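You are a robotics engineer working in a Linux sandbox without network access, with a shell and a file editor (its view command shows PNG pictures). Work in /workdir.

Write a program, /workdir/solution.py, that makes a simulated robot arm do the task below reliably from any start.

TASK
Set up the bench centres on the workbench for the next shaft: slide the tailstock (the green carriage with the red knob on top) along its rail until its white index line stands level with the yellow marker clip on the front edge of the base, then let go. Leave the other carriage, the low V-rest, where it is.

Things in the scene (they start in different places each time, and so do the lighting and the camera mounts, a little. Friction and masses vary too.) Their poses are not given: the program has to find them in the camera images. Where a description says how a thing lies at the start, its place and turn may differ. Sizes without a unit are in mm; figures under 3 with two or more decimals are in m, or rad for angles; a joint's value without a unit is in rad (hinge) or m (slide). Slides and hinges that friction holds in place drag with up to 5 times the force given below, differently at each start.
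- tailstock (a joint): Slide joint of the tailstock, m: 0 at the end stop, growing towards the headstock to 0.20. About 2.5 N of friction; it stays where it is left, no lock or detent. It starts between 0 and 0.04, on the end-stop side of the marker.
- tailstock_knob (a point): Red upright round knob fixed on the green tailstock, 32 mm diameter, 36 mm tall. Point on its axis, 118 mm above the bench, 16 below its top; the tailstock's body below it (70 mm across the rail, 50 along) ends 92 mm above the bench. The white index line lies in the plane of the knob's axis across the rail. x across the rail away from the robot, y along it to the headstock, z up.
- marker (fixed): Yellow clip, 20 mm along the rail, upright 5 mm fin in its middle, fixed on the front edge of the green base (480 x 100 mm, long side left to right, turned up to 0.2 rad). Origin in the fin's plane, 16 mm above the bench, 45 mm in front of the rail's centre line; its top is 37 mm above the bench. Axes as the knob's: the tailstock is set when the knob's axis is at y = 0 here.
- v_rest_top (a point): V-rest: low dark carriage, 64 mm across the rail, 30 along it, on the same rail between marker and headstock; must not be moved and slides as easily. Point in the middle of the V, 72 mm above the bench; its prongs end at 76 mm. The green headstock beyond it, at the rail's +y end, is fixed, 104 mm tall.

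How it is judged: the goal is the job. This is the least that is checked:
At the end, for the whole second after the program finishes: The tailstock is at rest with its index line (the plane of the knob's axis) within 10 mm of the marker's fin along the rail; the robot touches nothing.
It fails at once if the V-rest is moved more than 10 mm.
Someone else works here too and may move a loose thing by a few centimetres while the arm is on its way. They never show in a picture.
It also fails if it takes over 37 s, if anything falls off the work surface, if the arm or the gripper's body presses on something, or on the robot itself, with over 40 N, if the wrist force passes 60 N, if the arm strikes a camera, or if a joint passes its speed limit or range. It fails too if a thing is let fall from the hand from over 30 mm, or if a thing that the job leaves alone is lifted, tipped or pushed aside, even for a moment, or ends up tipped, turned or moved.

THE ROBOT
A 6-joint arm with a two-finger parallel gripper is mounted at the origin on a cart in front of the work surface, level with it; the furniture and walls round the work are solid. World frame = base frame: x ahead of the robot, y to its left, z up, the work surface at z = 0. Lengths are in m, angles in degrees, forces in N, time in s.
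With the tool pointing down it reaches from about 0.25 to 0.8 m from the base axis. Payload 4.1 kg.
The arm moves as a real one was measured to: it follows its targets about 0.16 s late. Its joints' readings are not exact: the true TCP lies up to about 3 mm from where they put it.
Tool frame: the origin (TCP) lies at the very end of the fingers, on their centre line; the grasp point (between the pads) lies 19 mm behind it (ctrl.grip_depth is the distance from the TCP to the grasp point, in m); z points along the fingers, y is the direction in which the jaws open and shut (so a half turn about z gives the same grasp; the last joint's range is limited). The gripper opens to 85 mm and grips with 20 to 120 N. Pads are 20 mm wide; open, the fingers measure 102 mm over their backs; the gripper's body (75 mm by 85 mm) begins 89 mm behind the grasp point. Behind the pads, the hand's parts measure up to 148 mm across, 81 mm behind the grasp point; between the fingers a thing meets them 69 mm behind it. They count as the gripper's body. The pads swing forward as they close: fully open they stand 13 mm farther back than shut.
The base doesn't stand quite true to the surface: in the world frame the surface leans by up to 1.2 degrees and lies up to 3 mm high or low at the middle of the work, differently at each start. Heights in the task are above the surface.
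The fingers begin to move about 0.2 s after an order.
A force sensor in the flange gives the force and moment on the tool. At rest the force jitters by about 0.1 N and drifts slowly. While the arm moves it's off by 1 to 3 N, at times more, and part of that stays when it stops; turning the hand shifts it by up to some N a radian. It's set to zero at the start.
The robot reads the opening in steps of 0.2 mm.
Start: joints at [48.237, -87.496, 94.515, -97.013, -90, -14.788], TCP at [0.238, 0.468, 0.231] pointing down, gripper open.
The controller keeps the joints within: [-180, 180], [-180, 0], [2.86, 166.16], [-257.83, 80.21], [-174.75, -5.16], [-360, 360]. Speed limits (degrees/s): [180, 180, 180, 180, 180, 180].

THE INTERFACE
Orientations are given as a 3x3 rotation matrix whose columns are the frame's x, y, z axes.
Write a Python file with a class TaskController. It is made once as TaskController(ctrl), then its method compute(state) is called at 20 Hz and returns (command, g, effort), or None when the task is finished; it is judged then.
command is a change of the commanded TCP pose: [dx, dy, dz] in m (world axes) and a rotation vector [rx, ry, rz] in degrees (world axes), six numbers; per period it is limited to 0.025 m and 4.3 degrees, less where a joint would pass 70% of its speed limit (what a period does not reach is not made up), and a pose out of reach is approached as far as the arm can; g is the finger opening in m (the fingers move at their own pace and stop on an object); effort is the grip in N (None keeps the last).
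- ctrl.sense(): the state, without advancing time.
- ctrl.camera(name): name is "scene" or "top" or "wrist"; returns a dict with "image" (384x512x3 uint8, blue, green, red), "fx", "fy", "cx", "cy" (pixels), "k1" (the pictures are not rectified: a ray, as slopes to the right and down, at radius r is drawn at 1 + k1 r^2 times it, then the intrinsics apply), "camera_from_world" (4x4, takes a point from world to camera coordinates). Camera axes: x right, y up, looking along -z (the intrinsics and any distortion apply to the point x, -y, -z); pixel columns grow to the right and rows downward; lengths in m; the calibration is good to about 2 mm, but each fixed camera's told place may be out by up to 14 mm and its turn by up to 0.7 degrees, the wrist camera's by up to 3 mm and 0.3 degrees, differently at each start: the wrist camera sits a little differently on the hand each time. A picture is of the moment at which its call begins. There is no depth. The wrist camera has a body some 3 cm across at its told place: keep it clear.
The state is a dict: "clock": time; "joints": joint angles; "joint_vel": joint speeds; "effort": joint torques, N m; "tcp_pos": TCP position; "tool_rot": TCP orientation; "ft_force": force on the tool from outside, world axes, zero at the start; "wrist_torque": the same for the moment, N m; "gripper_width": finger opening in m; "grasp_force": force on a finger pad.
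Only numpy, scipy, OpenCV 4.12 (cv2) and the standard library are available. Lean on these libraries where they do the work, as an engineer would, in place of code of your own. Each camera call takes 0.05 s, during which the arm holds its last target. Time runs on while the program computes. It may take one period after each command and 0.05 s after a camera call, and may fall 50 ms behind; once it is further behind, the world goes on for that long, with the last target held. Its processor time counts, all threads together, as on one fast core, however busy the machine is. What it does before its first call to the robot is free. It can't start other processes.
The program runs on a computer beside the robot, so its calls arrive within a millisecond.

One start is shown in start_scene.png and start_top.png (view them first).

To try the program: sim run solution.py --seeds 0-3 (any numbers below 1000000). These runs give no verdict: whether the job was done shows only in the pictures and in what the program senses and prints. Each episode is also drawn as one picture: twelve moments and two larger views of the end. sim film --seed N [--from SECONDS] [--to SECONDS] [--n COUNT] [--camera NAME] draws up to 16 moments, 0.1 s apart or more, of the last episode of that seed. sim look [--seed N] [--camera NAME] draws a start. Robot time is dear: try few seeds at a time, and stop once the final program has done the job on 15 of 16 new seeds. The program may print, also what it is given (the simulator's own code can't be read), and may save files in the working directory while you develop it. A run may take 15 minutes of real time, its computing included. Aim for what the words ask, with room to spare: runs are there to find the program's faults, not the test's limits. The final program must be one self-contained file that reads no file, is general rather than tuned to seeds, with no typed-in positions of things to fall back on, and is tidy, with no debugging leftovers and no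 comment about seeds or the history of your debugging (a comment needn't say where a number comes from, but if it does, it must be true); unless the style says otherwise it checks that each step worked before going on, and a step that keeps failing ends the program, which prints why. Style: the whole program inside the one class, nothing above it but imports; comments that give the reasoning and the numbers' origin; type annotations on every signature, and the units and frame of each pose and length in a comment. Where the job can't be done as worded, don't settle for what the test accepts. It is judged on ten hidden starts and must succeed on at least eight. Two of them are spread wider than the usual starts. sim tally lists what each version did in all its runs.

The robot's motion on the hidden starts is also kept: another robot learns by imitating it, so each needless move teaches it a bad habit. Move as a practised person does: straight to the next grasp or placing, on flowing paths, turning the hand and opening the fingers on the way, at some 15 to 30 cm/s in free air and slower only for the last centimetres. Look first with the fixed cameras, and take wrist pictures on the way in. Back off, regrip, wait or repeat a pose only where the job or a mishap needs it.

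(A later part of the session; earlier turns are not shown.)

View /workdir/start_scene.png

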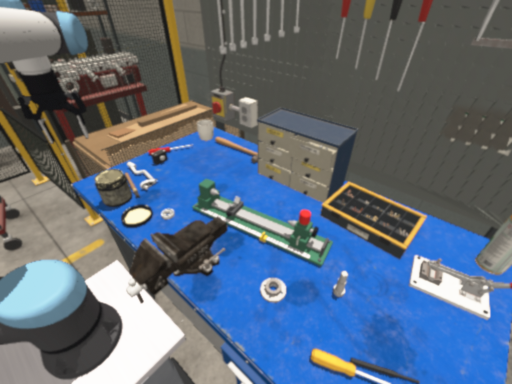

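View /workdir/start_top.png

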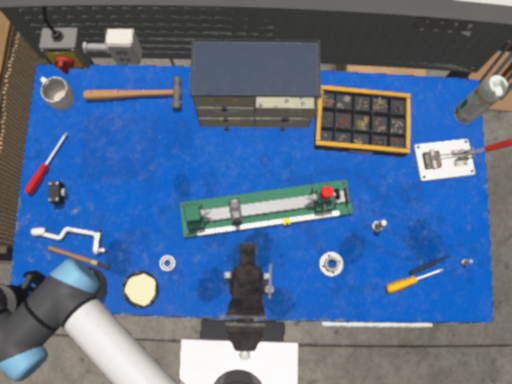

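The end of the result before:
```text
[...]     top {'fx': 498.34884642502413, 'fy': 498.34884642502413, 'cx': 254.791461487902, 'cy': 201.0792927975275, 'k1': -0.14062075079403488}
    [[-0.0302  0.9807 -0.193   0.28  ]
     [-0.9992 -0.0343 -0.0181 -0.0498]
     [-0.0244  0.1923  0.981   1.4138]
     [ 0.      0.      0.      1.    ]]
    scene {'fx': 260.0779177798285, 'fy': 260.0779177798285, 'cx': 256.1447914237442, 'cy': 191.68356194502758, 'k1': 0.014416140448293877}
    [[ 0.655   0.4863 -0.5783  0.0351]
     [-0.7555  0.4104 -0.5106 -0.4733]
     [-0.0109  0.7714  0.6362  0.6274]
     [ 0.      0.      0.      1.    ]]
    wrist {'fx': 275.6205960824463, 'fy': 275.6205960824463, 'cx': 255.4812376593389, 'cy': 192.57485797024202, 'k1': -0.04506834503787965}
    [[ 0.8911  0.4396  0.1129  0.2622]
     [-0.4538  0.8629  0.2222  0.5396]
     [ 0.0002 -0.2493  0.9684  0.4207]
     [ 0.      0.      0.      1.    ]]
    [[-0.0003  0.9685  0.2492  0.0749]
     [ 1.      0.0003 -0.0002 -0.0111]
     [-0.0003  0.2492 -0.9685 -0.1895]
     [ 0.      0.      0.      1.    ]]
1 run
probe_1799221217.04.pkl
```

```bash
cd /workdir; cat > u.py <<'E'
import numpy as np, cv2, pickle, glob
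np.set_printoptions(precision=4,suppress=True,linewidth=160)
def rays(c,px):
    K=np.array([[c['fx'],0,c['cx']],[0,c['fy'],c['cy']],[0,0,1]])
    n=cv2.undistortPoints(np.asarray(px,float).reshape(-1,1,2),K,np.array([c['k1'],0,0,0])).reshape(-1,2)
    T=np.linalg.inv(c['camera_from_world'])
    return T[:3,3],np.c_[n[:,0],-n[:,1],-np.ones(len(n))]@T[:3,:3].T
def tri(*a):
    A=np.zeros((3,3));b=np.zeros(3)
    for c,p in a:
        o,d=rays(c,p);d=d[0]/np.linalg.norm(d[0]);M=np.eye(3)-np.outer(d,d);A+=M;b+=M@o
    return np.linalg.solve(A,b)
E
python3 -c "
from u import *
st,c=pickle.load(open(glob.glob('d/probe*')[0],'rb'))
t,s=c['top'],c['scene']
print('cab FR',tri((t,(313,99)),(s,(339,142))))
print('cab FL',tri((t,(186,101)),(s,(259,116))))
print('vise',tri((t,(252,248)),(s,(221,211))))
print('knob',tri((t,(320,165)),(s,(312,189))))
cv2.imwrite('t.png',np.hstack([cv2.resize(x['image'][60:340,130:400],None,fx=3,fy=3,interpolation=cv2.INTER_CUBIC) for x in (t,s)]))
"
```

View /workdir/t.png

```text
cab FR [ 0.7761 -0.1826  0.2141]
cab FL [0.779  0.1495 0.2116]
vise [ 0.4082 -0.0087  0.0699]
knob [ 0.6206 -0.1968  0.1238]
```

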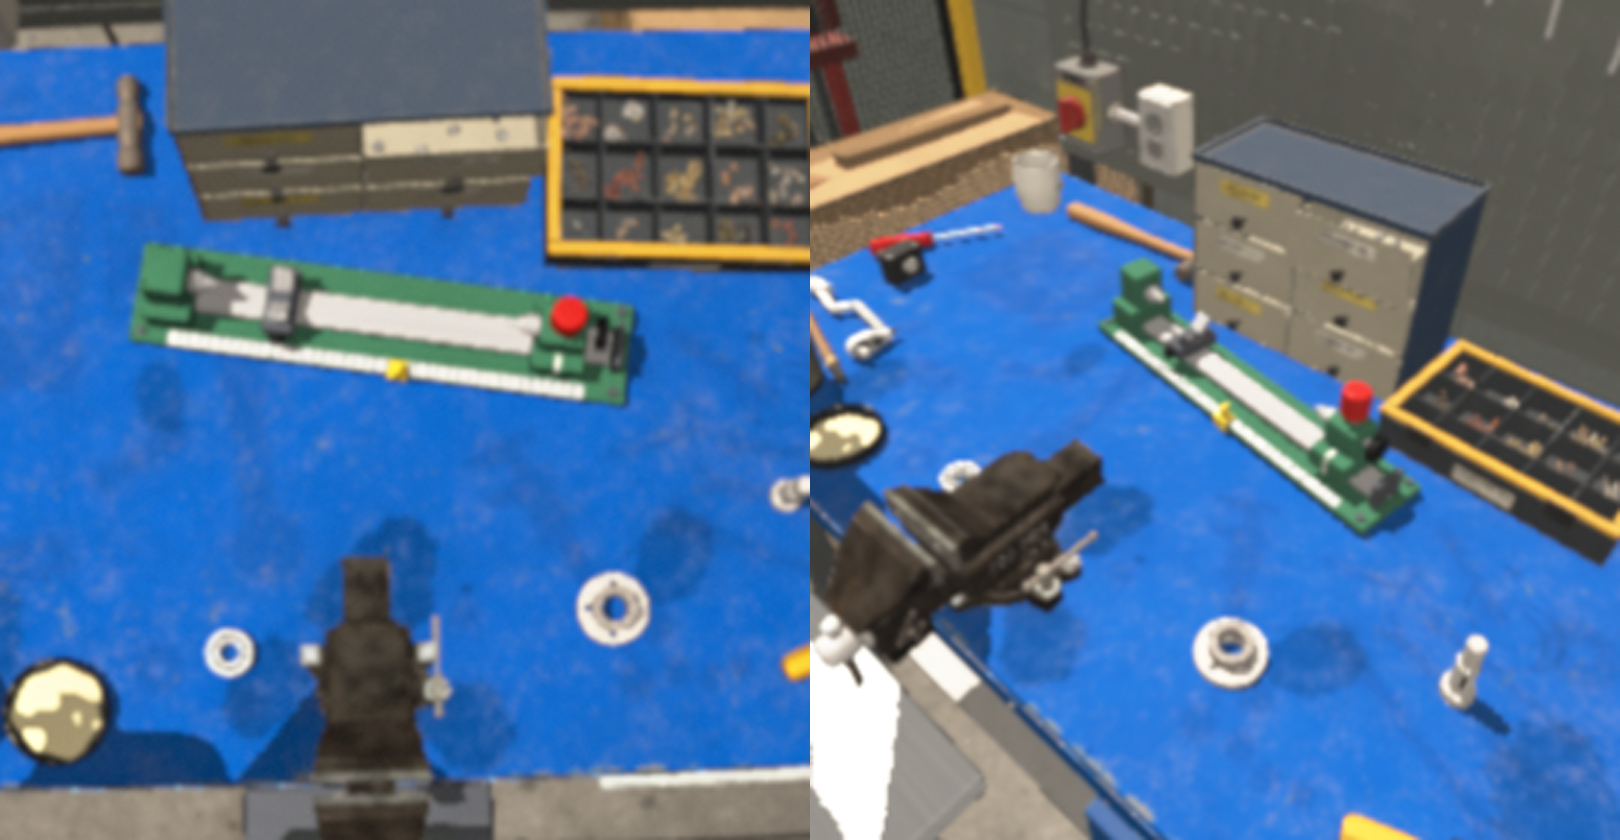

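```bash
cd /workdir; cat > probe2.py <<'E'
import numpy as np, pickle, time, cv2
from scipy.spatial.transform import Rotation as Rot
def plane(c,px,z):
    K=np.array([[c['fx'],0,c['cx']],[0,c['fy'],c['cy']],[0,0,1]])
    n=cv2.undistortPoints(np.asarray(px,float).reshape(-1,1,2),K,np.array([c['k1'],0,0,0])).reshape(-1,2)
    T=np.linalg.inv(c['camera_from_world']);d=np.c_[n[:,0],-n[:,1],-np.ones(len(n))]@T[:3,:3].T
    return T[:3,3]+d*((z-T[2,3])/d[:,2:])
class TaskController:
    def __init__(s, ctrl):
        s.c=ctrl; s.g=s.run(); s.F=[]; s.L=[]
    def compute(s, st):
        s.L.append(st); return next(s.g,None)
    def run(s):
        top=s.c.camera('top'); sc=s.c.camera('scene')
        h=cv2.cvtColor(top['image'],cv2.COLOR_BGR2HSV)
        G=cv2.inRange(h,(55,70,40),(88,255,255)); G=cv2.morphologyEx(G,cv2.MORPH_CLOSE,np.ones((7,7),np.uint8))
        n,l,S,C=cv2.connectedComponentsWithStats(G); i=1+S[1:,4].argmax()
        P=plane(top,np.argwhere(l==i)[:,::-1],.016)[:,:2]; m=P.mean(0); u=np.linalg.svd(P-m,full_matrices=False)[2][0]; u*=np.sign(u[1])
        R=cv2.inRange(h,(0,130,80),(8,255,255))|cv2.inRange(h,(170,130,80),(180,255,255))
        n,l,S,C=cv2.connectedComponentsWithStats(R); K=plane(top,C[1:],.125); k=K[np.linalg.norm(K[:,:2]-(m-.17*u),axis=1).argmin()]
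        print(m,u,k)
        st=s.c.sense(); p0=st['tcp_pos']; p=p0.copy(); R0=st['tool_rot']; y0=np.arctan2(R0[1,0],R0[0,0]); y1=np.arctan2(-u[0],u[1]); y=y0
        t0=st['clock']; i=0; g=np.r_[k[:2],.15]
        while True:
            i+=1
            if i%4==0: s.F.append((s.c.sense(),s.c.camera('wrist')))
            t=(s.c.sense()['clock']-t0+.05)/4.2
            if t>1.15: break
            t=min(t,1); a=t*t*(3-2*t)
            q=p0+(g-p0)*a; q[2]=p0[2]+(g[2]-p0[2])*a**8
            yy=y0+(y1-y0)*min(1,a*1.3); d=q-p; d*=min(1,.0249/max(np.linalg.norm(d),1e-9)); p=p+d
            dy=np.clip(np.degrees(yy-y),-4.2,4.2); y+=np.radians(dy)
            s.L[-1]['cmd']=p.copy()
            yield np.r_[d,0,0,dy],.085,40
        pickle.dump((top,sc,s.F,s.L),open(f"d/app_{time.time():.2f}.pkl","wb"))
E
sim run probe2.py --seeds 2-3; python3 -c "
from u import *
for j,f in enumerate(sorted(glob.glob('d/app*'))):
  top,sc,F,L=pickle.load(open(f,'rb'))
  I=[c['image'] for s,c in F][-12:]
  cv2.imwrite(f'w{j}.png',np.vstack([np.hstack(I[i:i+4]) for i in (0,4,8)]))
for a,b in list(zip(L,L[1:]))[30:50]: print(round(b['clock'],3),np.linalg.norm(b['tcp_pos']-a['tcp_pos'])/(b['clock']-a['clock']),b['joint_vel'][0],b['ft_force'])
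print(L[-1]['tcp_pos'],L[-2]['cmd'])
"
```

View /workdir/w0.png

```text
seed 2: ran (6.2 s)
  peaks (forces smoothed over 0.04 s; joint_speed as a share of its limit): {'wrist_N': 1.67, 'joint_speed': 0.21}
  printed:
    [ 0.6624982  -0.02765455] [0.18095378 0.9834916 ] [ 0.62599951 -0.20150593  0.125     ]
seed 3: ran (6.2 s)
  peaks (forces smoothed over 0.04 s; joint_speed as a share of its limit): {'wrist_N': 1.63, 'joint_speed': 0.22}
  printed:
    [ 0.56037226 -0.04604205] [-0.02745515  0.99962304] [ 0.5575337  -0.20523017  0.125     ]
seed 2 drawn, picture: /workdir/pics/film_3_2.png
seed 3 drawn, picture: /workdir/pics/film_3_3.png
2 run
2.0 0.29412204344040166 -37.77662414149999 [-2.4096  0.879  -0.602 ]
2.1 0.26182550525928305 -26.734474385994112 [-0.2121 -0.3177 -0.9978]
2.15 0.235430338488618 -33.634920999581404 [-1.9708  0.3016 -0.5265]
2.2 0.29052889863787923 -37.07400134451619 [-1.3572  1.1572 -1.2625]
2.25 0.3044556632212202 -36.13729437787775 [-2.1966 -1.6569  0.3444]
2.35 0.26953371748902405 -24.948575379770542 [-0.632   0.2089 -0.137 ]
2.4 0.2382366291002915 -30.546668378784236 [-3.2466  1.3543  0.5216]
2.45 0.29274361313931035 -33.34300232484121 [-1.7343 -0.4583 -0.2627]
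2.5 0.30512547295651343 -32.11578727148948 [-0.906  -1.2717 -0.2033]
2.6 0.26836824858933206 -21.71367573169477 [-0.6287 -0.9061  0.3403]
2.65 0.2365257934244387 -26.403532505506067 [-1.9395  1.216  -0.7637]
2.7 0.28784380581844177 -28.118174369474335 [-1.7549 -1.0932 -0.2113]
2.75 0.29655031561586387 -26.80972105166813 [-1.1138  0.6901 -1.5952]
2.85 0.2585386829158383 -17.88236079976653 [-2.3471 -0.0553 -0.6318]
2.9 0.22990438503504385 -21.937619174765604 [-3.2796  2.1405 -0.5364]
2.95 0.27689471009530714 -22.721394431721475 [-1.4323 -1.2995  0.4735]
3.0 0.2781091982774504 -21.290081819026003 [-0.808  -1.6595  0.8822]
3.1 0.24052925375411682 -14.069477278067241 [-1.0165 -0.2983 -0.9256]
3.15 0.21444807211459038 -17.276009218904544 [-0.9445 -0.2228  1.5352]
3.2 0.2561059879114659 -17.7354640264548 [-2.0926 -1.364   0.6417]
[ 0.626  -0.2015  0.15  ] [ 0.626  -0.2015  0.15  ]
```

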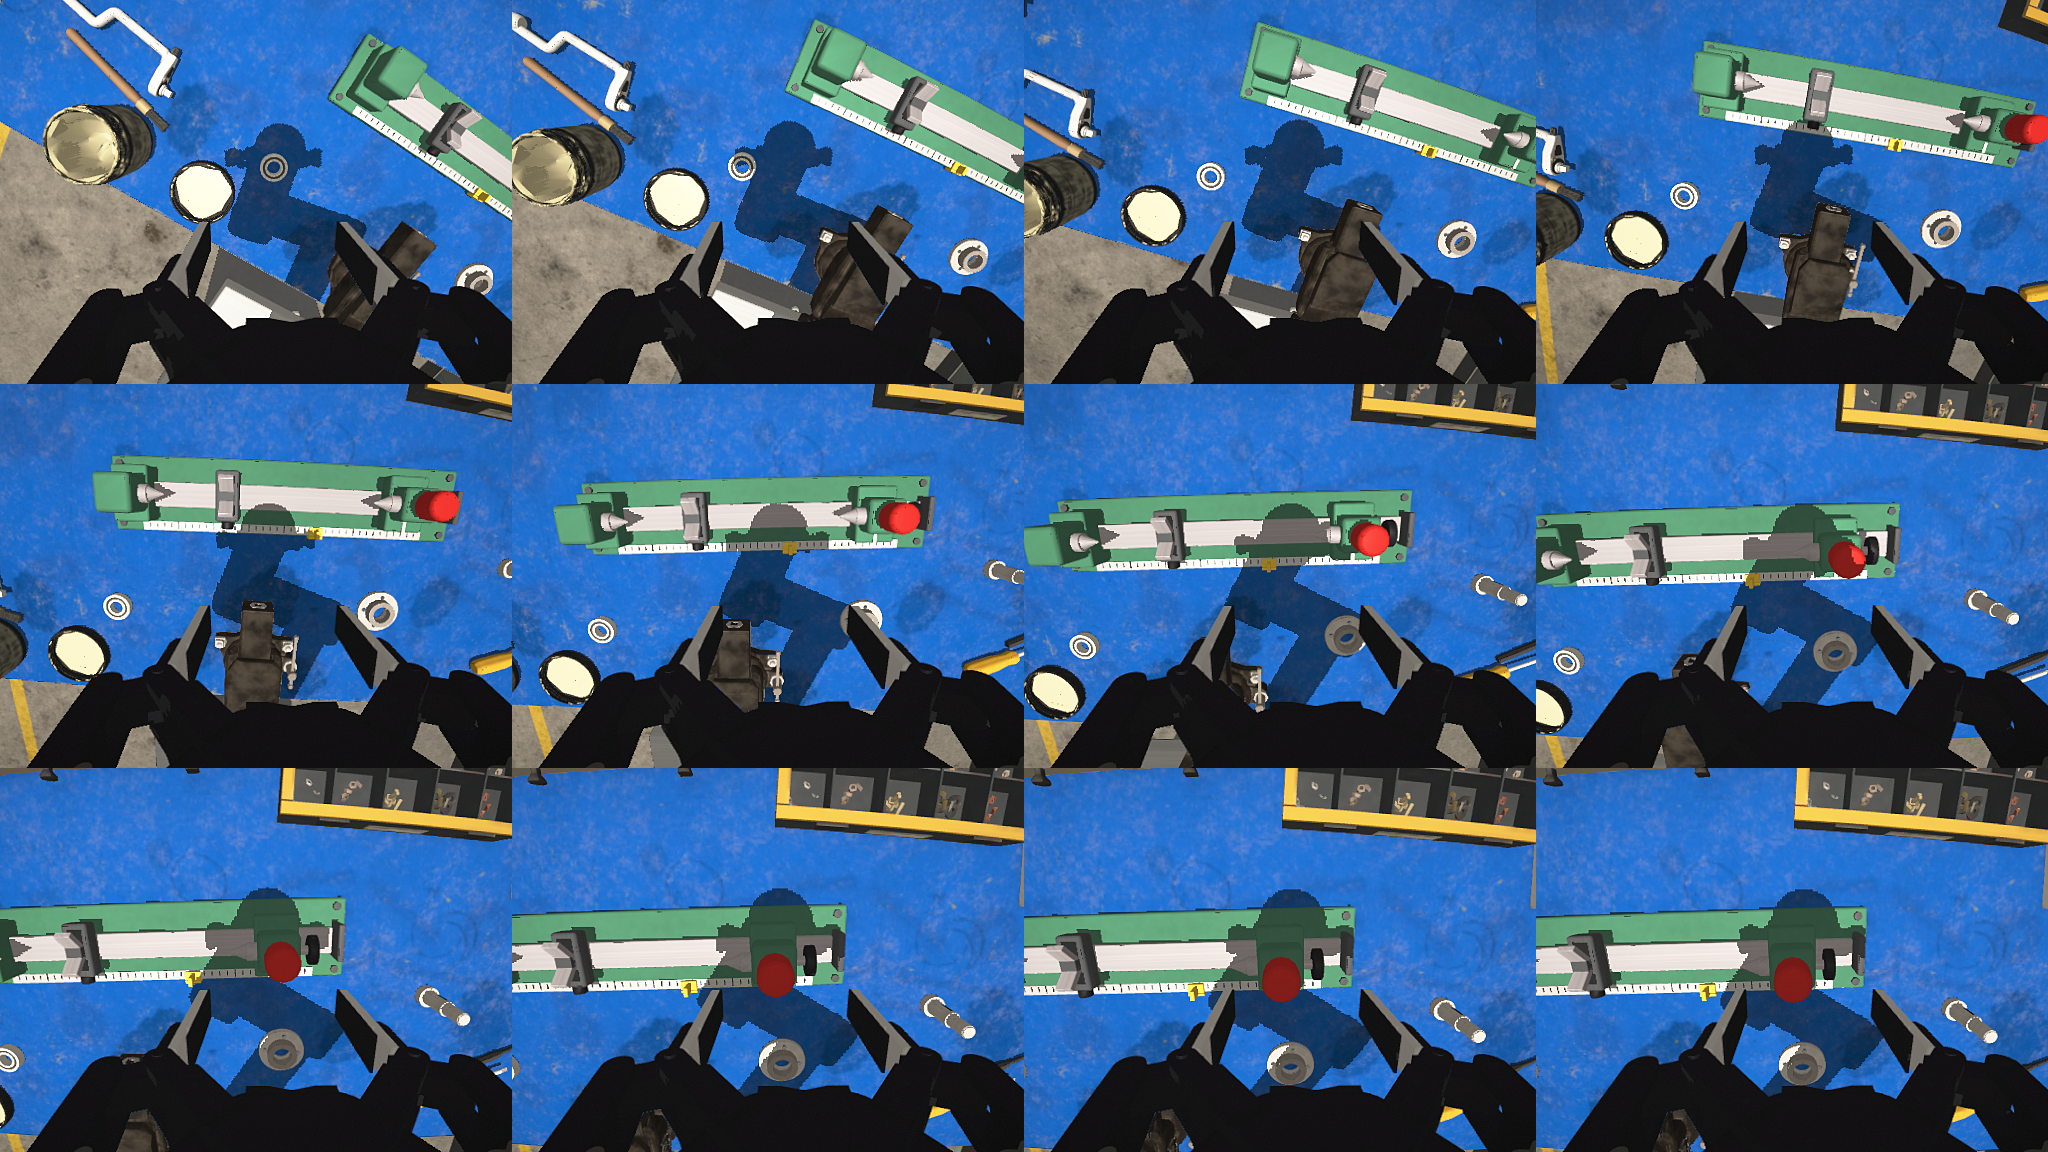

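```bash
cd /workdir; cat > an.py <<'E'
from u import *
from probe2 import plane
Z=[]
for j,f in enumerate(sorted(glob.glob('d/app*'))):
  top,sc,F,L=pickle.load(open(f,'rb'));KO=[];MO=[];row=[]
  for s,c in F[-10:]:
    h=cv2.cvtColor(c['image'],cv2.COLOR_BGR2HSV)
    G=cv2.inRange(h,(55,70,25),(88,255,255)); G2=cv2.morphologyEx(G,cv2.MORPH_CLOSE,np.ones((7,7),np.uint8))
    n,l,S,C=cv2.connectedComponentsWithStats(G2); i=1+S[1:,4].argmax()
    m=plane(c,C[i],.016)[0]
    R=cv2.inRange(h,(0,130,50),(8,255,255))|cv2.inRange(h,(170,130,50),(180,255,255))
    n,l,S,C=cv2.connectedComponentsWithStats(R); i=1+S[1:,4].argmax() if n>1 else 0;k=plane(c,C[i],.116)[0];ka=S[i,4];kp=C[i]
    Y=cv2.inRange(h,(20,110,60),(36,255,255))
    n,l,S,C=cv2.connectedComponentsWithStats(Y); P=plane(c,C,.025); dd=np.linalg.norm(P-m,axis=1)+(S[:,4]<15); dd[0]=9;i=dd.argmin()
    print(round(s['clock'],2),s['tcp_pos'],k,ka,P[i],S[i,4],h[int(C[i][1]),int(C[i][0])],h[int(kp[1]),int(kp[0])])
    KO.append((c,kp));MO.append((c,C[i]))
    row.append(cv2.resize(cv2.getRectSubPix(c['image'],(33,33),tuple(np.round(C[i]))),None,fx=6,fy=6,interpolation=0))
  print(tri(*KO[2:]),tri(*MO[1:]));Z.append(np.hstack(row))
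cv2.imwrite('t.png',np.vstack(Z))
E
python3 an.py
```

View /workdir/t.png

```text
2.5 [0.4148 0.0974 0.2305] [0.4092 0.1071 0.116 ] 196608 [ 0.5142 -0.0835  0.025 ] 168 [ 27 184 255] [107 189 100]
2.75 [0.4428 0.0384 0.2289] [ 0.5634 -0.1918  0.116 ] 1118 [ 0.514  -0.0852  0.025 ] 149 [ 21 192 191] [  1 210 185]
3.0 [ 0.4694 -0.0181  0.2251] [ 0.5627 -0.194   0.116 ] 1143 [ 0.5133 -0.087   0.025 ] 158 [ 23 188 130] [  1 202 245]
3.25 [ 0.4939 -0.07    0.2174] [ 0.5618 -0.1948  0.116 ] 1075 [ 0.5128 -0.0891  0.025 ] 169 [ 22 192 153] [  1 197 251]
3.5 [ 0.5156 -0.1159  0.2048] [ 0.5605 -0.1952  0.116 ] 1036 [ 0.5123 -0.0902  0.025 ] 169 [ 22 191 152] [  1 186 253]
3.75 [ 0.5335 -0.1539  0.1877] [ 0.5594 -0.1951  0.116 ] 1073 [ 0.5115 -0.0914  0.025 ] 190 [ 22 191 135] [  1 202 131]
4.0 [ 0.5468 -0.1824  0.1693] [ 0.5584 -0.195   0.116 ] 1194 [ 0.511  -0.0922  0.025 ] 201 [ 23 188 126] [  1 203 133]
4.25 [ 0.5549 -0.1996  0.155 ] [ 0.5579 -0.1951  0.116 ] 1338 [ 0.5108 -0.0927  0.025 ] 218 [ 22 189 127] [  1 208 130]
4.5 [ 0.5573 -0.2049  0.1503] [ 0.5577 -0.195   0.116 ] 1400 [ 0.5107 -0.0928  0.025 ] 222 [ 22 190 129] [  1 204 131]
4.75 [ 0.5575 -0.2052  0.15  ] [ 0.5577 -0.195   0.116 ] 1399 [ 0.5106 -0.0926  0.025 ] 224 [ 22 188 126] [  1 204 131]
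[ 0.5602 -0.1942  0.1194] [ 0.5105 -0.09    0.019 ]
2.5 [0.4524 0.0998 0.2306] [0.4483 0.1102 0.116 ] 196608 [ 0.5959 -0.0461  0.025 ] 212 [ 25 190 245] [107 205 193]
2.75 [0.4863 0.041  0.229 ] [ 0.6189 -0.1987  0.116 ] 1024 [ 0.5957 -0.0474  0.025 ] 183 [ 22 196 177] [  0 210 152]
3.0 [ 0.5188 -0.0153  0.2251] [ 0.6189 -0.204   0.116 ] 1210 [ 0.5956 -0.049   0.025 ] 161 [ 27 180 247] [  1 198 237]
3.25 [ 0.5487 -0.067   0.2174] [ 0.6183 -0.2047  0.116 ] 1120 [ 0.595  -0.0496  0.025 ] 165 [ 29 168 255] [  1 209 228]
3.5 [ 0.5749 -0.1126  0.2048] [ 0.6172 -0.2049  0.116 ] 1052 [ 0.5945 -0.0506  0.025 ] 175 [ 22 197 184] [  1 208 230]
3.75 [ 0.5967 -0.1505  0.1877] [ 0.6162 -0.2047  0.116 ] 1062 [ 0.5935 -0.0514  0.025 ] 185 [ 22 203 108] [  1 207 233]
4.0 [ 0.613  -0.1788  0.1693] [ 0.6155 -0.2044  0.116 ] 1175 [ 0.5932 -0.052   0.025 ] 210 [ 23 196  91] [  1 208 131]
4.25 [ 0.6228 -0.196   0.155 ] [ 0.6148 -0.2042  0.116 ] 1312 [ 0.593  -0.0521  0.025 ] 223 [ 23 202  91] [  1 207 133]
4.5 [ 0.6257 -0.2012  0.1502] [ 0.6145 -0.204   0.116 ] 1372 [ 0.5926 -0.0517  0.025 ] 225 [ 23 197  93] [  1 208 130]
4.75 [ 0.626  -0.2015  0.15  ] [ 0.6145 -0.204   0.116 ] 1367 [ 0.5925 -0.0517  0.025 ] 232 [ 23 194  92] [  1 210 129]
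[ 0.6172 -0.2035  0.1201] [ 0.5935 -0.0501  0.0227]
```

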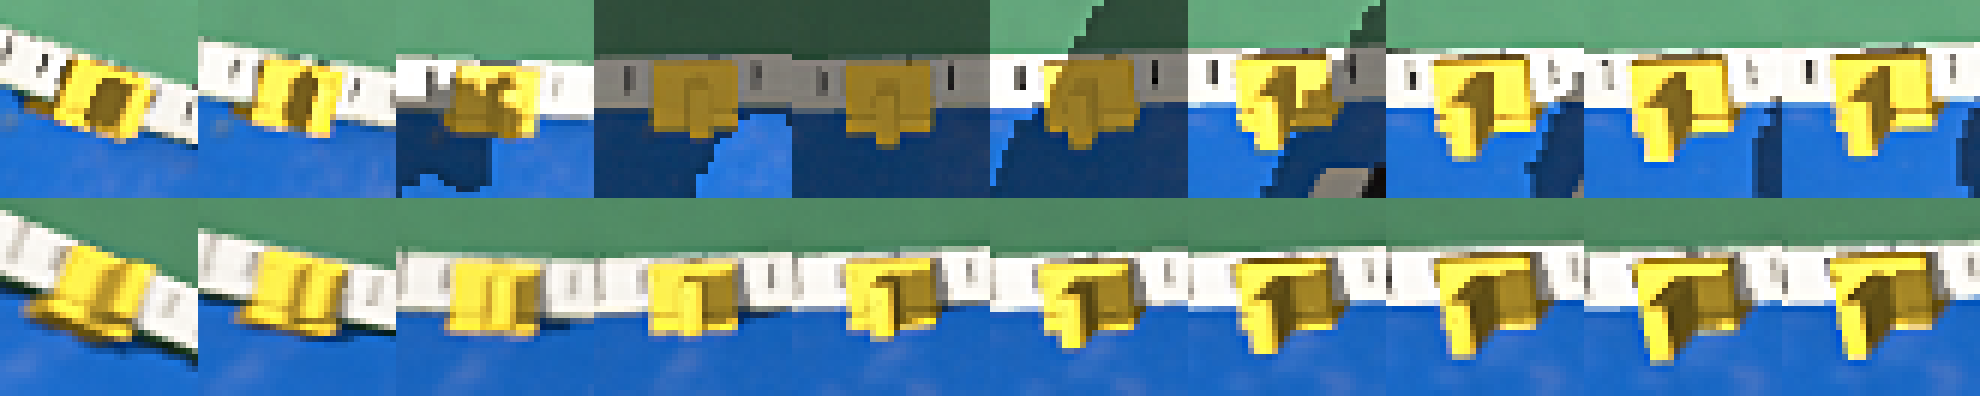

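```bash
cd /workdir; cat > ba.py <<'E'
from u import *
from scipy.optimize import least_squares
from scipy.spatial.transform import Rotation as Rot
for f in sorted(glob.glob('d/app*')):
  top,sc,F,L=pickle.load(open(f,'rb'))
  sift=cv2.SIFT_create(contrastThreshold=.008); K=[]
  for s,c in F:
    h=cv2.cvtColor(c['image'],cv2.COLOR_BGR2HSV); m=cv2.erode(cv2.morphologyEx(cv2.inRange(h,(98,110,150),(115,255,255)),cv2.MORPH_CLOSE,np.ones((3,3))),np.ones((13,13)))
    K.append(sift.detectAndCompute(c['image'][...,2].copy(),m))
  M=[]
  for i in range(len(F)):
   for j in range(i+1,min(i+6,len(F))):
    mm=[a for a,b in cv2.BFMatcher().knnMatch(K[i][1],K[j][1],2) if a.distance<.65*b.distance]
    if len(mm)>8: M.append((i,j,np.array([K[i][0][a.queryIdx].pt for a in mm]),np.array([K[j][0][a.trainIdx].pt for a in mm])))
  tt=np.array([s['clock'] for s in L]);P=np.array([s['tcp_pos'] for s in L]);V=np.gradient(P,tt,axis=0)
  yaw=np.array([np.arctan2(s['tool_rot'][1,0],s['tool_rot'][0,0]) for s in L]);W=np.gradient(yaw,tt)
  def pts(i,px,x):
    s,c=F[i];k=np.abs(tt-s['clock']).argmin();c=dict(c);T=np.linalg.inv(c['camera_from_world'])
    T[:3,3]+=T[:3,:3]@x[3:6];T[:3,:3]=T[:3,:3]@Rot.from_rotvec(x[:3]).as_matrix()
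    R=Rot.from_rotvec([0,0,W[k]*x[6]]).as_matrix();T[:3,:3]=R@T[:3,:3];T[:3,3]=s['tcp_pos']+R@(T[:3,3]-s['tcp_pos'])+V[k]*x[6]
    c['camera_from_world']=np.linalg.inv(T);c['fx']*=1+x[7];c['fy']*=1+x[7]
    o,d=rays(c,px);n=np.array([-x[8],-x[9],1]);return (o+d*((x[10]-(o-[.55,0,0])@n)/(d@n))[:,None])[:,:2]
  def res(x): return np.r_[np.concatenate([(pts(i,a,x)-pts(j,b,x)).ravel() for i,j,a,b in M])*1e3,x[3:6]*300]
  r=least_squares(res,np.zeros(11),loss='cauchy',x_scale=.01)
  print(len(r.fun),np.median(abs(res(np.zeros(11)))),np.median(abs(r.fun)),'rot',np.degrees(r.x[:3]),r.x[3:])
  s,c=F[8];T=np.eye(4);T[:3,:3]=s['tool_rot'];T[:3,3]=s['tcp_pos'];print((np.linalg.inv(T)@np.linalg.inv(c['camera_from_world']))[:3,3], [round(np.degrees(np.arccos(-s['tool_rot'][2,2])),2) for s,c in F])
E
python3 ba.py
```

```text
113013 0.8456666901354715 0.13733840740171033 rot [-0.0964  0.0401 -1.1281] [ 0.0007 -0.0002  0.0003  0.0004 -0.0022  0.0199  0.0057  0.0023]
[ 0.0749 -0.0111 -0.1895] [np.float64(0.01), np.float64(0.01), np.float64(0.01), np.float64(0.01), np.float64(0.01), np.float64(0.01), np.float64(0.0), np.float64(0.01), np.float64(0.0), np.float64(0.01), np.float64(0.01), np.float64(0.01), np.float64(0.01), np.float64(0.01), np.float64(0.0), np.float64(0.01), np.float64(0.02), np.float64(0.02), np.float64(0.01)]
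103523 1.1097252149552261 0.15021157209785252 rot [-0.1404  0.2221 -0.9396] [ 0.0003  0.0022  0.0005 -0.0038 -0.0012  0.0037  0.0138  0.002 ]
[ 0.0749 -0.0111 -0.1895] [np.float64(0.01), np.float64(0.01), np.float64(0.01), np.float64(0.01), np.float64(0.01), np.float64(0.0), np.float64(0.0), np.float64(0.0), np.float64(0.0), np.float64(0.01), np.float64(0.01), np.float64(0.01), np.float64(0.01), np.float64(0.01), np.float64(0.0), np.float64(0.01), np.float64(0.02), np.float64(0.02), np.float64(0.01)]
```

```bash
cd /workdir; cat > solution.py <<'E'
from collections.abc import Generator
from typing import Any

import cv2
import numpy as np


class TaskController:
    """Slides the tailstock of the bench centres up to the yellow marker clip.

    A fixed camera finds the base and the knob roughly. The hand goes to the knob in one
    curve, while wrist pictures refine knob, marker and rail direction. It takes the knob
    from above with the jaws closing along the rail, so that a pad pushes the tailstock and
    nothing hangs on friction, slides it, lets go, rises and checks the result.

    Units: m, rad, s and N. Points and directions are in the world frame and heights are
    above the bench, unless a comment says otherwise.
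    """

    # One order to the robot: TCP pose change (m and degrees, world), opening (m), grip (N).
    Order = tuple[np.ndarray, float, float]
    # A step of the job yields orders and returns what went wrong, or None if it worked.
    Step = Generator[Order, None, str | None]

    # Sizes from the task description, m.
    BASE_LENGTH = 0.480
    BASE_TOP = 0.016  # height of the marker's origin, on the base's edge
    KNOB_WIDTH = 0.032
    KNOB_MIDDLE = 0.118  # height of the knob's reference point, near its outline's centre
    MARKER_AHEAD = 0.045  # from the rail's centre line towards the robot
    TRAVEL = 0.200

    # The centre of the clip's outline is 20 mm up (triangulated from wrist pictures).
    MARKER_MIDDLE = 0.020
    # Outline areas square to the camera's axis, m^2. The knob's top is 800 mm^2 and its side
    # adds up to 1150; the clip measured about 350 mm^2 in wrist pictures.
    KNOB_AREA = (500e-6, 2200e-6)
    MARKER_AREA = (220e-6, 600e-6)
    # OpenCV HSV ranges. The low value bounds keep the colours in the hand's shadow.
    GREEN = (((55, 70, 25), (88, 255, 255)),)
    RED = (((0, 120, 40), (8, 255, 255)), ((170, 120, 40), (180, 255, 255)))
    YELLOW = (((17, 100, 45), (36, 255, 255)),)

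    # TCP heights, m. The knob stands from 98 to 134 mm, on a body that ends at 92.
    GRASP_HEIGHT = 0.107  # 27 mm of pad on the knob; 15 mm spare for bench and arm errors
    COMMIT_HEIGHT = 0.160  # not passed until the wrist camera has seen knob and marker
    CLEAR_HEIGHT = 0.180

    # Motion. The period, step limits and lag are the robot's; the steps are kept just inside.
    PERIOD = 0.05
    MAX_STEP = 0.0249  # m a period
    MAX_TURN = np.radians(4.2)  # rad a period
    SETTLE_PERIODS = 4  # covers the arm's 0.16 s lag
    FREE_SPEED = 0.28  # m/s
    SLIDE_SPEED = 0.15  # m/s
    SPEED_UP = 0.6  # m/s^2
    SLOW_DOWN = 0.3  # m/s^2: under 0.11 m/s for the last 2 cm
    LOOK_RANGE = 0.36  # m from the knob, where the wrist camera has the base in view
    LOOK_EVERY = 6  # orders between wrist pictures

    OPEN = 0.085  # m; full width leaves 26 mm either side of the knob
    GRIP = 30.0  # N: well over the tailstock's drag, which is at most 5 x 2.5 N
    BUMP_FORCE = 15.0  # N in free air, where the sensor is off by about 3 N
    JAM_FORCE = 35.0  # N while sliding: about three times the drag, well under the 60 N limit
    FORCE_NOISE = 3.0  # N
    GIVE = 2e-4  # m/s per N across the rail; low, because the arm answers 0.16 s late

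    SET_TOLERANCE = 0.002  # m along the rail, while the knob is held
    END_TOLERANCE = 0.005  # m after letting go: half of what the task allows
    ATTEMPTS = 3  # each takes under 10 s of the 37 allowed

    def __init__(self, ctrl: Any) -> None:
        self.ctrl = ctrl
        self.state: dict[str, Any] = {}
        self.target = np.zeros(3)  # commanded TCP position
        self.yaw = 0.0  # commanded heading of the tool's x axis about world z
        self.opening = self.OPEN
        self.centre = np.zeros(3)  # middle of the base's top face, by a fixed camera
        self.along = np.zeros(3)  # level unit vector along the rail, to the headstock
        self.knob = np.zeros(3)  # point on the knob's axis
        self.knob_seen = -np.inf  # clock at the wrist camera's last sight of the knob
        self.marker: np.ndarray | None = None  # point in the plane of the marker's fin
        self.marker_rays: list[tuple[np.ndarray, np.ndarray]] = []  # (camera place, unit ray)
        self.orders = self._job()

    def compute(self, state: dict[str, Any]) -> Order | None:
        self.state = state
        return next(self.orders, None)

    # ---------------------------------------------------------------- the job

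    def _job(self) -> Generator[Order, None, None]:
        self.target = np.array(self.state["tcp_pos"], float)
        tool = self.state["tool_rot"]
        self.yaw = float(np.arctan2(tool[1][0], tool[0][0]))
        if not any(self._survey(name) for name in ("top", "scene")):
            print("Stopped: neither fixed camera shows the green base with its red knob.")
            return

        for attempt in range(1, self.ATTEMPTS + 1):
            if attempt > 1 and self.marker is None:
                # From above the middle of the base the wrist camera sees the whole scale.
                yield from self._move(np.append(self.centre[:2], self.CLEAR_HEIGHT + 0.05))
            problem = (yield from self._reach()) or (yield from self._grip()) \
                or (yield from self._slide())
            stuck = yield from self._let_go()
            if stuck:
                print(f"Stopped: {stuck}.")
                return
            problem = problem or self._inspect()
            if not problem:
                print(f"Done: the index line is {1000 * abs(self._gap()):.1f} mm from the fin.")
                return
            print(f"Attempt {attempt} failed: {problem}.")
        print(f"Stopped: the tailstock is not set after {self.ATTEMPTS} attempts.")

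    def _reach(self) -> Step:
        """Bring the open hand down round the knob, turning and taking pictures on the way."""
        start, start_yaw = self.target.copy(), self.yaw
        aim, aim_yaw = self.knob[:2].copy(), self._rail_yaw()
        # A cubic Bezier curve with both inner points above the knob: it keeps its height
        # over the clutter and is vertical by the time the fingers reach the knob's top.
        t = np.linspace(0.0, 1.0, 200)
        weights = np.stack([(1 - t) ** 3, 3 * t * (1 - t), t ** 3], axis=1)
        progress, speed, count = 0.0, 0.0, 0
        while progress < 1.0:
            if np.linalg.norm(self.state["ft_force"]) > self.BUMP_FORCE:
                self.target = np.array(self.state["tcp_pos"], float)
                return "the hand touched something on its way to the knob"

            dt = self.PERIOD
            if np.linalg.norm(self.target[:2] - aim) < self.LOOK_RANGE:
                count += 1
                if count % self.LOOK_EVERY == 2:
                    self._look()
                if count % self.LOOK_EVERY in (1, 2):
                    # A picture holds the arm for a period; the orders before and after it
                    # share the lost way, which keeps the speed even.
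                    dt *= 1.5
            if self.target[2] < self.COMMIT_HEIGHT and (problem := self._doubt()):
                return problem

            # New sightings are blended in over about 0.2 s, so that they bend the path gently.
            aim += 0.25 * (self.knob[:2] - aim)
            aim_yaw += 0.25 * (self._rail_yaw() - aim_yaw)
            above = np.append(aim, max(start[2], self.CLEAR_HEIGHT))
            path = weights @ np.array([start, above, np.append(aim, self.GRASP_HEIGHT)])
            arc = np.append(0.0, np.cumsum(np.linalg.norm(np.diff(path, axis=0), axis=1)))
            done = float(np.interp(progress, t, arc))
            # If the knob has been moved at the last moment, line up before going lower.
            off_line = np.linalg.norm(self.knob[:2] - aim) > 0.008
            limit = 0.03 if off_line and self.target[2] < self.CLEAR_HEIGHT else self.FREE_SPEED
            speed = self._pace(speed, arc[-1] - done, limit, dt)
            progress = float(np.interp(done + speed * dt, arc, t))

            # The turn is over at 70 % of the way, so the close pictures are square to the rail.
            turn = min(1.0, (done + speed * dt) / (0.7 * arc[-1]))
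            yaw = start_yaw + (aim_yaw - start_yaw) * turn ** 2 * (3 - 2 * turn)
            yield self._order(np.array([np.interp(progress, t, axis) for axis in path.T]), yaw)
        return None

    def _grip(self) -> Step:
        """Close on the knob. The fingers start 0.2 s late, just as the arm comes to rest."""
        self.opening = 0.0
        deadline = self.state["clock"] + 2.5
        while self.state["grasp_force"] < 0.5 * self.GRIP or not self._holding():
            if self.state["clock"] > deadline:
                return f"the jaws closed to {1000 * self.state['gripper_width']:.0f} mm, not on the knob"
            yield self._order(self.target)
        return None

    def _slide(self) -> Step:
        """Push the held knob to the marker's plane, correcting by eye if it ends up off."""
        rest_force = np.array(self.state["ft_force"], float)
        for push in range(4):
            # Closing shifts the tailstock to the middle of the jaws, so measure it as held.
            if not self._look_at_knob(self.ctrl.camera("wrist")):
                return "the knob cannot be seen between the fingers"
            gap = self._gap()
            if abs(gap) < self.SET_TOLERANCE:
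                return None
            if push < 3 and (problem := (yield from self._push(gap, rest_force))):
                return problem
        return "the tailstock does not follow the hand"

    def _push(self, distance: float, rest_force: np.ndarray) -> Step:
        """Move `distance` (m, + to the headstock) along the rail, yielding in other directions.

        The rail's direction is known to about a degree and the bench leans, so over the
        stroke the hand would stray some 3 mm. `rest_force` is the sensor's reading (N, world)
        with the knob just gripped.
        """
        left, speed, settled = abs(distance), 0.0, 0
        while settled < self.SETTLE_PERIODS:
            force = np.asarray(self.state["ft_force"]) - rest_force
            if np.linalg.norm(force) > self.JAM_FORCE:
                self.target = np.array(self.state["tcp_pos"], float)
                return f"the tailstock jammed ({np.linalg.norm(force):.0f} N)"
            if not self._holding():
                return "the knob slipped out of the jaws"
            side = force - (force @ self.along) * self.along
            side -= np.clip(side, -self.FORCE_NOISE, self.FORCE_NOISE)
            speed = self._pace(speed, left, self.SLIDE_SPEED, self.PERIOD)
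            step = min(left, speed * self.PERIOD)
            left -= step
            settled += step == 0.0
            yield self._order(self.target + np.sign(distance) * step * self.along
                              + self.GIVE * self.PERIOD * side)
        return None

    def _let_go(self) -> Step:
        """Open, and rise straight up as soon as the pads are 5 mm off the knob."""
        self.opening = self.OPEN
        deadline = self.state["clock"] + 2.0
        while self.state["gripper_width"] < self.KNOB_WIDTH + 0.010:
            if self.state["clock"] > deadline:
                return "the gripper does not open"
            yield self._order(self.target)
        yield from self._move(np.append(self.target[:2], max(self.target[2], self.CLEAR_HEIGHT)))
        for _ in range(self.SETTLE_PERIODS):
            yield self._order(self.target)
        return None

    def _inspect(self) -> str | None:
        """Check the released tailstock. It now hides the marker, whose place is remembered."""
        if not self._look_at_knob(self.ctrl.camera("wrist")):
            return "the knob cannot be seen after letting go"
        if abs(self._gap()) > self.END_TOLERANCE:
            return f"the tailstock stands {1000 * abs(self._gap()):.0f} mm from the marker"
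        return None

    def _doubt(self) -> str | None:
        """Why the hand should not go down to the knob, or None if all is clear."""
        if self.state["clock"] - self.knob_seen > 1.0:
            return "the wrist camera does not see the knob"
        if self.marker is None:
            return "the wrist camera has not seen the marker"
        ahead = (self.knob - self.marker) @ self._across()
        if abs(ahead - self.MARKER_AHEAD) > 0.020 or abs(self._gap()) > self.TRAVEL + 0.010:
            self.marker, self.marker_rays = None, []
            return "the marker does not lie beside the tailstock's travel"
        return None

    def _holding(self) -> bool:
        return abs(self.state["gripper_width"] - self.KNOB_WIDTH) < 0.005

    def _gap(self) -> float:
        """Distance (m) along the rail from the knob's axis to the marker's fin."""
        return float((self.marker - self.knob) @ self.along)

    def _across(self) -> np.ndarray:
        """Level unit vector across the rail, away from the robot."""
        return np.array([self.along[1], -self.along[0], 0.0])

    def _rail_yaw(self) -> float:
        """Tool heading (rad) with the jaws along the rail; of the two, the nearer to the start."""
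        return float(np.arctan2(-self.along[0], self.along[1]))

    # ---------------------------------------------------------------- motion

    def _pace(self, speed: float, left: float, limit: float, dt: float) -> float:
        """Next path speed (m/s): speed up to `limit`, brake to arrive `left` m on at 1 cm/s."""
        braking = np.sqrt(2 * self.SLOW_DOWN * max(left - 0.5 * speed * dt, 0.0))
        return float(min(limit, speed + self.SPEED_UP * dt, max(braking, 0.01)))

    def _move(self, goal: np.ndarray) -> Generator[Order, None, None]:
        """Take the TCP to `goal` (m, world) in a straight line."""
        speed = 0.0
        while (left := float(np.linalg.norm(goal - self.target))) > 1e-6:
            speed = self._pace(speed, left, self.FREE_SPEED, self.PERIOD)
            share = min(1.0, speed * self.PERIOD / left)
            yield self._order(self.target + share * (goal - self.target))

    def _order(self, position: np.ndarray, yaw: float | None = None) -> Order:
        """One period's order towards a TCP position (m, world) and heading (rad, about z)."""
        step = position - self.target
        step *= self.MAX_STEP / max(np.linalg.norm(step), self.MAX_STEP)
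        turn = 0.0 if yaw is None else float(np.clip(yaw - self.yaw, -self.MAX_TURN, self.MAX_TURN))
        self.target = self.target + step
        self.yaw += turn
        return np.append(step, [0.0, 0.0, np.degrees(turn)]), self.opening, self.GRIP

    # ---------------------------------------------------------------- finding things

    def _survey(self, name: str) -> bool:
        """Find base, rail direction and knob with a fixed camera, to within some 3 cm."""
        view = self.ctrl.camera(name)
        green = self._mask(view, self.GREEN)
        # Closing joins the green parts that the rail and the carriages separate.
        joined = cv2.morphologyEx(green, cv2.MORPH_CLOSE, np.ones((7, 7), np.uint8))
        outlines, _ = cv2.findContours(joined, cv2.RETR_EXTERNAL, cv2.CHAIN_APPROX_NONE)
        for outline in sorted(outlines, key=cv2.contourArea, reverse=True)[:3]:
            points = self._on_plane(view, outline, self.BASE_TOP)[:, :2]
            middle, sides, _ = cv2.minAreaRect(points.astype(np.float32))
            # The headstock's height lengthens the outline in a slanting view.
            if not 0.85 < max(sides) / self.BASE_LENGTH < 1.45:
                continue
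            self.centre = np.append(middle, self.BASE_TOP)
            self.along = self._edge_direction(points)
            for point, _ in self._blobs(view, self.RED, self.KNOB_MIDDLE, self.KNOB_AREA):
                if self._on_base(point, 0.0):
                    self.knob = point
                    return True
        return False

    def _look(self) -> None:
        """Update knob, marker and rail direction from one wrist picture."""
        tcp = self.ctrl.sense()["tcp_pos"]
        view = self.ctrl.camera("wrist")
        self._look_at_knob(view)
        # Lower down, the fingers and the tailstock cover parts of the marker and the base.
        if tcp[2] > self.CLEAR_HEIGHT - 0.005:
            self._look_at_rail(view)
            self._look_at_marker(view)

    def _look_at_knob(self, view: dict[str, Any]) -> bool:
        """Take the knob's place from this picture alone, as someone may have moved it."""
        for point, _ in self._blobs(view, self.RED, self.KNOB_MIDDLE, self.KNOB_AREA):
            if self._on_base(point, 0.0):
                self.knob, self.knob_seen = point, self.state["clock"]
                return True
        return False

    def _look_at_rail(self, view: dict[str, Any]) -> None:
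        """Take the rail's direction from the base's long edges, if 30 cm of them show."""
        outlines, _ = cv2.findContours(self._mask(view, self.GREEN), cv2.RETR_LIST,
                                       cv2.CHAIN_APPROX_NONE)
        outlines = [outline for outline in outlines if len(outline) > 100]  # no specks
        if outlines:
            points = self._on_plane(view, np.concatenate(outlines), self.BASE_TOP)
            points = points[np.abs((points - self.centre) @ self._across()) < 0.10]
            if len(points) and np.ptp(points @ self.along) > 0.30:
                self.along = self._edge_direction(points[:, :2])

    def _look_at_marker(self, view: dict[str, Any]) -> None:
        """Add a sighting of the marker and intersect all its rays by least squares.

        The hand passes over the marker, so the rays come from both sides of the fin and
        the bench's unknown height drops out of its place along the rail.
        """
        for point, camera in self._blobs(view, self.YELLOW, self.MARKER_MIDDLE, self.MARKER_AREA):
            if not self._on_base(point, -self.MARKER_AHEAD):
                continue
            if self.marker is not None and np.linalg.norm((point - self.marker)[:2]) > 0.015:
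                self.marker_rays = []  # the earlier sightings disagree: trust the newest
            self.marker_rays.append((camera, (point - camera) / np.linalg.norm(point - camera)))
            # The nominal height (good to 6 mm, against 1 mm for a ray) settles a single ray.
            normal = np.diag([0.0, 0.0, (1 / 6) ** 2])
            right = normal @ [0.0, 0.0, self.MARKER_MIDDLE]
            for origin, ray in self.marker_rays:
                square = np.eye(3) - np.outer(ray, ray)
                normal, right = normal + square, right + square @ origin
            self.marker = np.linalg.solve(normal, right)
            return

    def _on_base(self, point: np.ndarray, across: float) -> bool:
        """Whether `point` lies over the base, `across` m from the rail, give or take 5 cm."""
        offset = point - self.centre
        return bool(abs(offset @ self._across() - across) < 0.05
                    and abs(offset @ self.along) < self.BASE_LENGTH / 2 + 0.05)

    @staticmethod
    def _edge_direction(points: np.ndarray) -> np.ndarray:
        """Unit vector along the straight edges among `points` (N x 2, m), pointing to +y.

        Seen along the edges, the points pile up in few bins; the carriages' outlines do not.
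        The search covers twice the stated 0.2 rad, first coarsely and then finely.
        """
        points = points - points.mean(axis=0)
        best = 0.0
        for span, bin_width in ((0.4, 0.006), (0.03, 0.0015)):
            angles = best + np.linspace(-span, span, 41)
            scores = []
            for angle in angles:
                across = points @ [np.cos(angle), np.sin(angle)]
                # Quarter-width bins, then smoothed, so that bin borders favour no angle.
                counts = np.bincount(((across - across.min()) * 4 / bin_width).astype(int))
                scores.append(np.sum(np.convolve(counts, [1, 2, 3, 4, 3, 2, 1]) ** 2))
            best = angles[np.argmax(scores)]
        return np.array([-np.sin(best), np.cos(best), 0.0])

    # ---------------------------------------------------------------- pictures

    def _blobs(self, view: dict[str, Any], colour: tuple, height: float,
               area: tuple[float, float]) -> list[tuple[np.ndarray, np.ndarray]]:
        """Patches of `colour` that are wholly in view and, at `height` (m), have `area` (m^2).

        Gives each one's centre and the camera's place (m, world), the largest patch first.
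        """
        mask = self._mask(view, colour)
        count, _, stats, centres = cv2.connectedComponentsWithStats(mask)
        if count < 2:
            return []
        pose = np.linalg.inv(view["camera_from_world"])
        points = self._on_plane(view, centres[1:], height)
        depths = (pose[:3, 3] - points) @ pose[:3, 2]
        x, y, width, tall, pixels = stats[1:].T
        sizes = pixels * depths ** 2 / (view["fx"] * view["fy"])
        whole = (x > 0) & (y > 0) & (x + width < mask.shape[1]) & (y + tall < mask.shape[0])
        good = whole & (depths > 0) & (area[0] < sizes) & (sizes < area[1])
        return [(points[i], pose[:3, 3]) for i in np.argsort(-sizes) if good[i]]

    @staticmethod
    def _mask(view: dict[str, Any], colour: tuple) -> np.ndarray:
        hsv = cv2.cvtColor(view["image"], cv2.COLOR_BGR2HSV)
        return np.bitwise_or.reduce([cv2.inRange(hsv, low, high) for low, high in colour])

    @staticmethod
    def _on_plane(view: dict[str, Any], pixels: np.ndarray, height: float) -> np.ndarray:
        """Points (N x 3, m, world) where the rays through `pixels` reach `height` (m)."""
        matrix = np.array([[view["fx"], 0, view["cx"]], [0, view["fy"], view["cy"]], [0, 0, 1]])
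        slopes = cv2.undistortPoints(np.asarray(pixels, float).reshape(-1, 1, 2), matrix,
                                     np.array([view["k1"], 0, 0, 0])).reshape(-1, 2)
        pose = np.linalg.inv(view["camera_from_world"])
        # The camera's y is up and it looks along -z.
        rays = np.column_stack([slopes[:, 0], -slopes[:, 1], -np.ones(len(slopes))]) @ pose[:3, :3].T
        return pose[:3, 3] + rays * (height - pose[2, 3]) / rays[:, 2:]
E
cat > off.py <<'E'
from u import *
import time
from solution import TaskController as T
class C:
    def camera(s,n): return s.v
    def sense(s): return s.st
for f in sorted(glob.glob('d/app*')):
  top,sc,F,L=pickle.load(open(f,'rb'));c=C();t=T(c)
  for v in (sc,top):
    c.v=v;t0=time.process_time();print(t._survey('x'),t.centre,np.degrees(t._rail_yaw()),t.knob,time.process_time()-t0)
  for s,v in F[7:]:
    c.v=v;c.st=t.state=s;t0=time.process_time();t._look();print(s['tcp_pos'],round(np.degrees(t._rail_yaw()),2),t.knob,t.marker,t.marker is not None and round(t._gap(),4),round(time.process_time()-t0,3))
E
OMP_NUM_THREADS=1 python3 off.py
cat > wrap.txt <<'E'

import pickle, time
Base=TaskController
class Spy:
    def __init__(s,c): s.c=c; s.F=[]
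    def sense(s): return s.c.sense()
    def camera(s,n):
        st=s.c.sense(); v=s.c.camera(n); s.F.append((n,st,v)); return v
class TaskController(Base):
    def __init__(s,c):
        super().__init__(Spy(c)); s.L=[]; s.orders=s.all(s.orders)
    def all(s,o):
        yield from o
        s.tdone=s.state['clock']; s.ctrl.camera('scene')
        if AUDIT:
            # independent view from the front: index line and fin in one picture
            from scipy.spatial.transform import Rotation as Rot
            p=s.target.copy(); g=s.knob-0.16*s._across(); g[2]=0.19; N=30
            g=g-0.011*s.along; ax=-s.along*28/N
            for i in range(N): yield np.r_[(g-p)/N,ax],.085,30
            for i in range(6): yield np.zeros(6),.085,30
            s.ctrl.camera('wrist')
        pickle.dump((s.ctrl.F,s.L,s.tdone),open(f"d/run_{time.time():.3f}.pkl","wb"))
    def compute(s,st):
        r=super().compute(st)
        s.L.append(dict(st,target=s.target.copy(),along=s.along.copy(),knob=s.knob.copy(),marker=s.marker,opening=s.opening)); return r
E
(cat solution.py wrap.txt; echo AUDIT=False) > dev.py
```

```text
True [ 0.5626 -0.0058  0.016 ] 2.119943841984045 [ 0.5472 -0.1948  0.118 ] 0.01044672100000002
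True [ 0.5536 -0.0554  0.016 ] 1.9480565034447979 [ 0.5591 -0.2061  0.118 ] 0.007973428000000005
[0.3584 0.2161 0.2312] 2.89 [ 0.5591 -0.2061  0.118 ] [ 0.5156 -0.0846  0.02  ] 0.1236 0.01
[0.3864 0.1572 0.231 ] 2.89 [ 0.5591 -0.2061  0.118 ] [ 0.5155 -0.0856  0.0193] 0.1226 0.011
[0.4148 0.0974 0.2305] 2.89 [ 0.5591 -0.2061  0.118 ] [ 0.5154 -0.0866  0.0185] 0.1216 0.011
[0.4428 0.0384 0.2289] 2.92 [ 0.5591 -0.2061  0.118 ] [ 0.5151 -0.087   0.0182] 0.1212 0.011
[ 0.4694 -0.0181  0.2251] 2.92 [ 0.5626 -0.1927  0.118 ] [ 0.5147 -0.0875  0.018 ] 0.1075 0.011
[ 0.4939 -0.07    0.2174] 3.01 [ 0.5618 -0.1939  0.118 ] [ 0.5142 -0.0881  0.0175] 0.1082 0.013
[ 0.5156 -0.1159  0.2048] 3.09 [ 0.5607 -0.1946  0.118 ] [ 0.5138 -0.0884  0.0175] 0.1086 0.013
[ 0.5335 -0.1539  0.1877] 3.09 [ 0.5598 -0.1947  0.118 ] [ 0.5133 -0.0886  0.0176] 0.1084 0.013
[ 0.5468 -0.1824  0.1693] 3.09 [ 0.5589 -0.1948  0.118 ] [ 0.5133 -0.0886  0.0176] 0.1085 0.004
[ 0.5549 -0.1996  0.155 ] 3.09 [ 0.5585 -0.195   0.118 ] [ 0.5133 -0.0886  0.0176] 0.1087 0.004
[ 0.5573 -0.2049  0.1503] 3.09 [ 0.5584 -0.195   0.118 ] [ 0.5133 -0.0886  0.0176] 0.1087 0.004
[ 0.5575 -0.2052  0.15  ] 3.09 [ 0.5583 -0.195   0.118 ] [ 0.5133 -0.0886  0.0176] 0.1086 0.004
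True [0.6593 0.0199 0.016 ] -10.399183981624443 [ 0.602  -0.1983  0.118 ] 0.009432782000000028
True [ 0.6551 -0.0323  0.016 ] -9.883521966006702 [ 0.6279 -0.2023  0.118 ] 0.008041880000000001
[0.3839 0.2178 0.2312] -8.91 [ 0.6279 -0.2023  0.118 ] [ 0.5985 -0.0475  0.02  ] 0.1484 0.011
[0.4179 0.1593 0.231 ] -8.82 [ 0.6279 -0.2023  0.118 ] [ 0.5979 -0.0474  0.0204] 0.1485 0.011
[0.4524 0.0998 0.2306] -8.74 [ 0.6279 -0.2023  0.118 ] [ 0.5975 -0.0475  0.0205] 0.1484 0.011
[0.4863 0.041  0.229 ] -8.74 [ 0.6279 -0.2023  0.118 ] [ 0.5973 -0.048   0.0201] 0.1479 0.013
[ 0.5188 -0.0153  0.2251] -8.65 [ 0.6188 -0.2028  0.118 ] [ 0.5971 -0.0485  0.0197] 0.1493 0.013
[ 0.5487 -0.067   0.2174] -8.45 [ 0.6183 -0.2038  0.118 ] [ 0.5966 -0.0485  0.02  ] 0.1504 0.013
[ 0.5749 -0.1126  0.2048] -8.37 [ 0.6174 -0.2043  0.118 ] [ 0.5962 -0.0486  0.0202] 0.1509 0.011
[ 0.5967 -0.1505  0.1877] -8.28 [ 0.6167 -0.2043  0.118 ] [ 0.5958 -0.0488  0.0203] 0.1509 0.013
[ 0.613  -0.1788  0.1693] -8.28 [ 0.6161 -0.2042  0.118 ] [ 0.5958 -0.0488  0.0203] 0.1508 0.003
[ 0.6228 -0.196   0.155 ] -8.28 [ 0.6156 -0.2041  0.118 ] [ 0.5958 -0.0488  0.0203] 0.1508 0.003
[ 0.6257 -0.2012  0.1502] -8.28 [ 0.6153 -0.204   0.118 ] [ 0.5958 -0.0488  0.0203] 0.1507 0.003
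[ 0.626  -0.2015  0.15  ] -8.28 [ 0.6153 -0.204   0.118 ] [ 0.5958 -0.0488  0.0203] 0.1508 0.003
```

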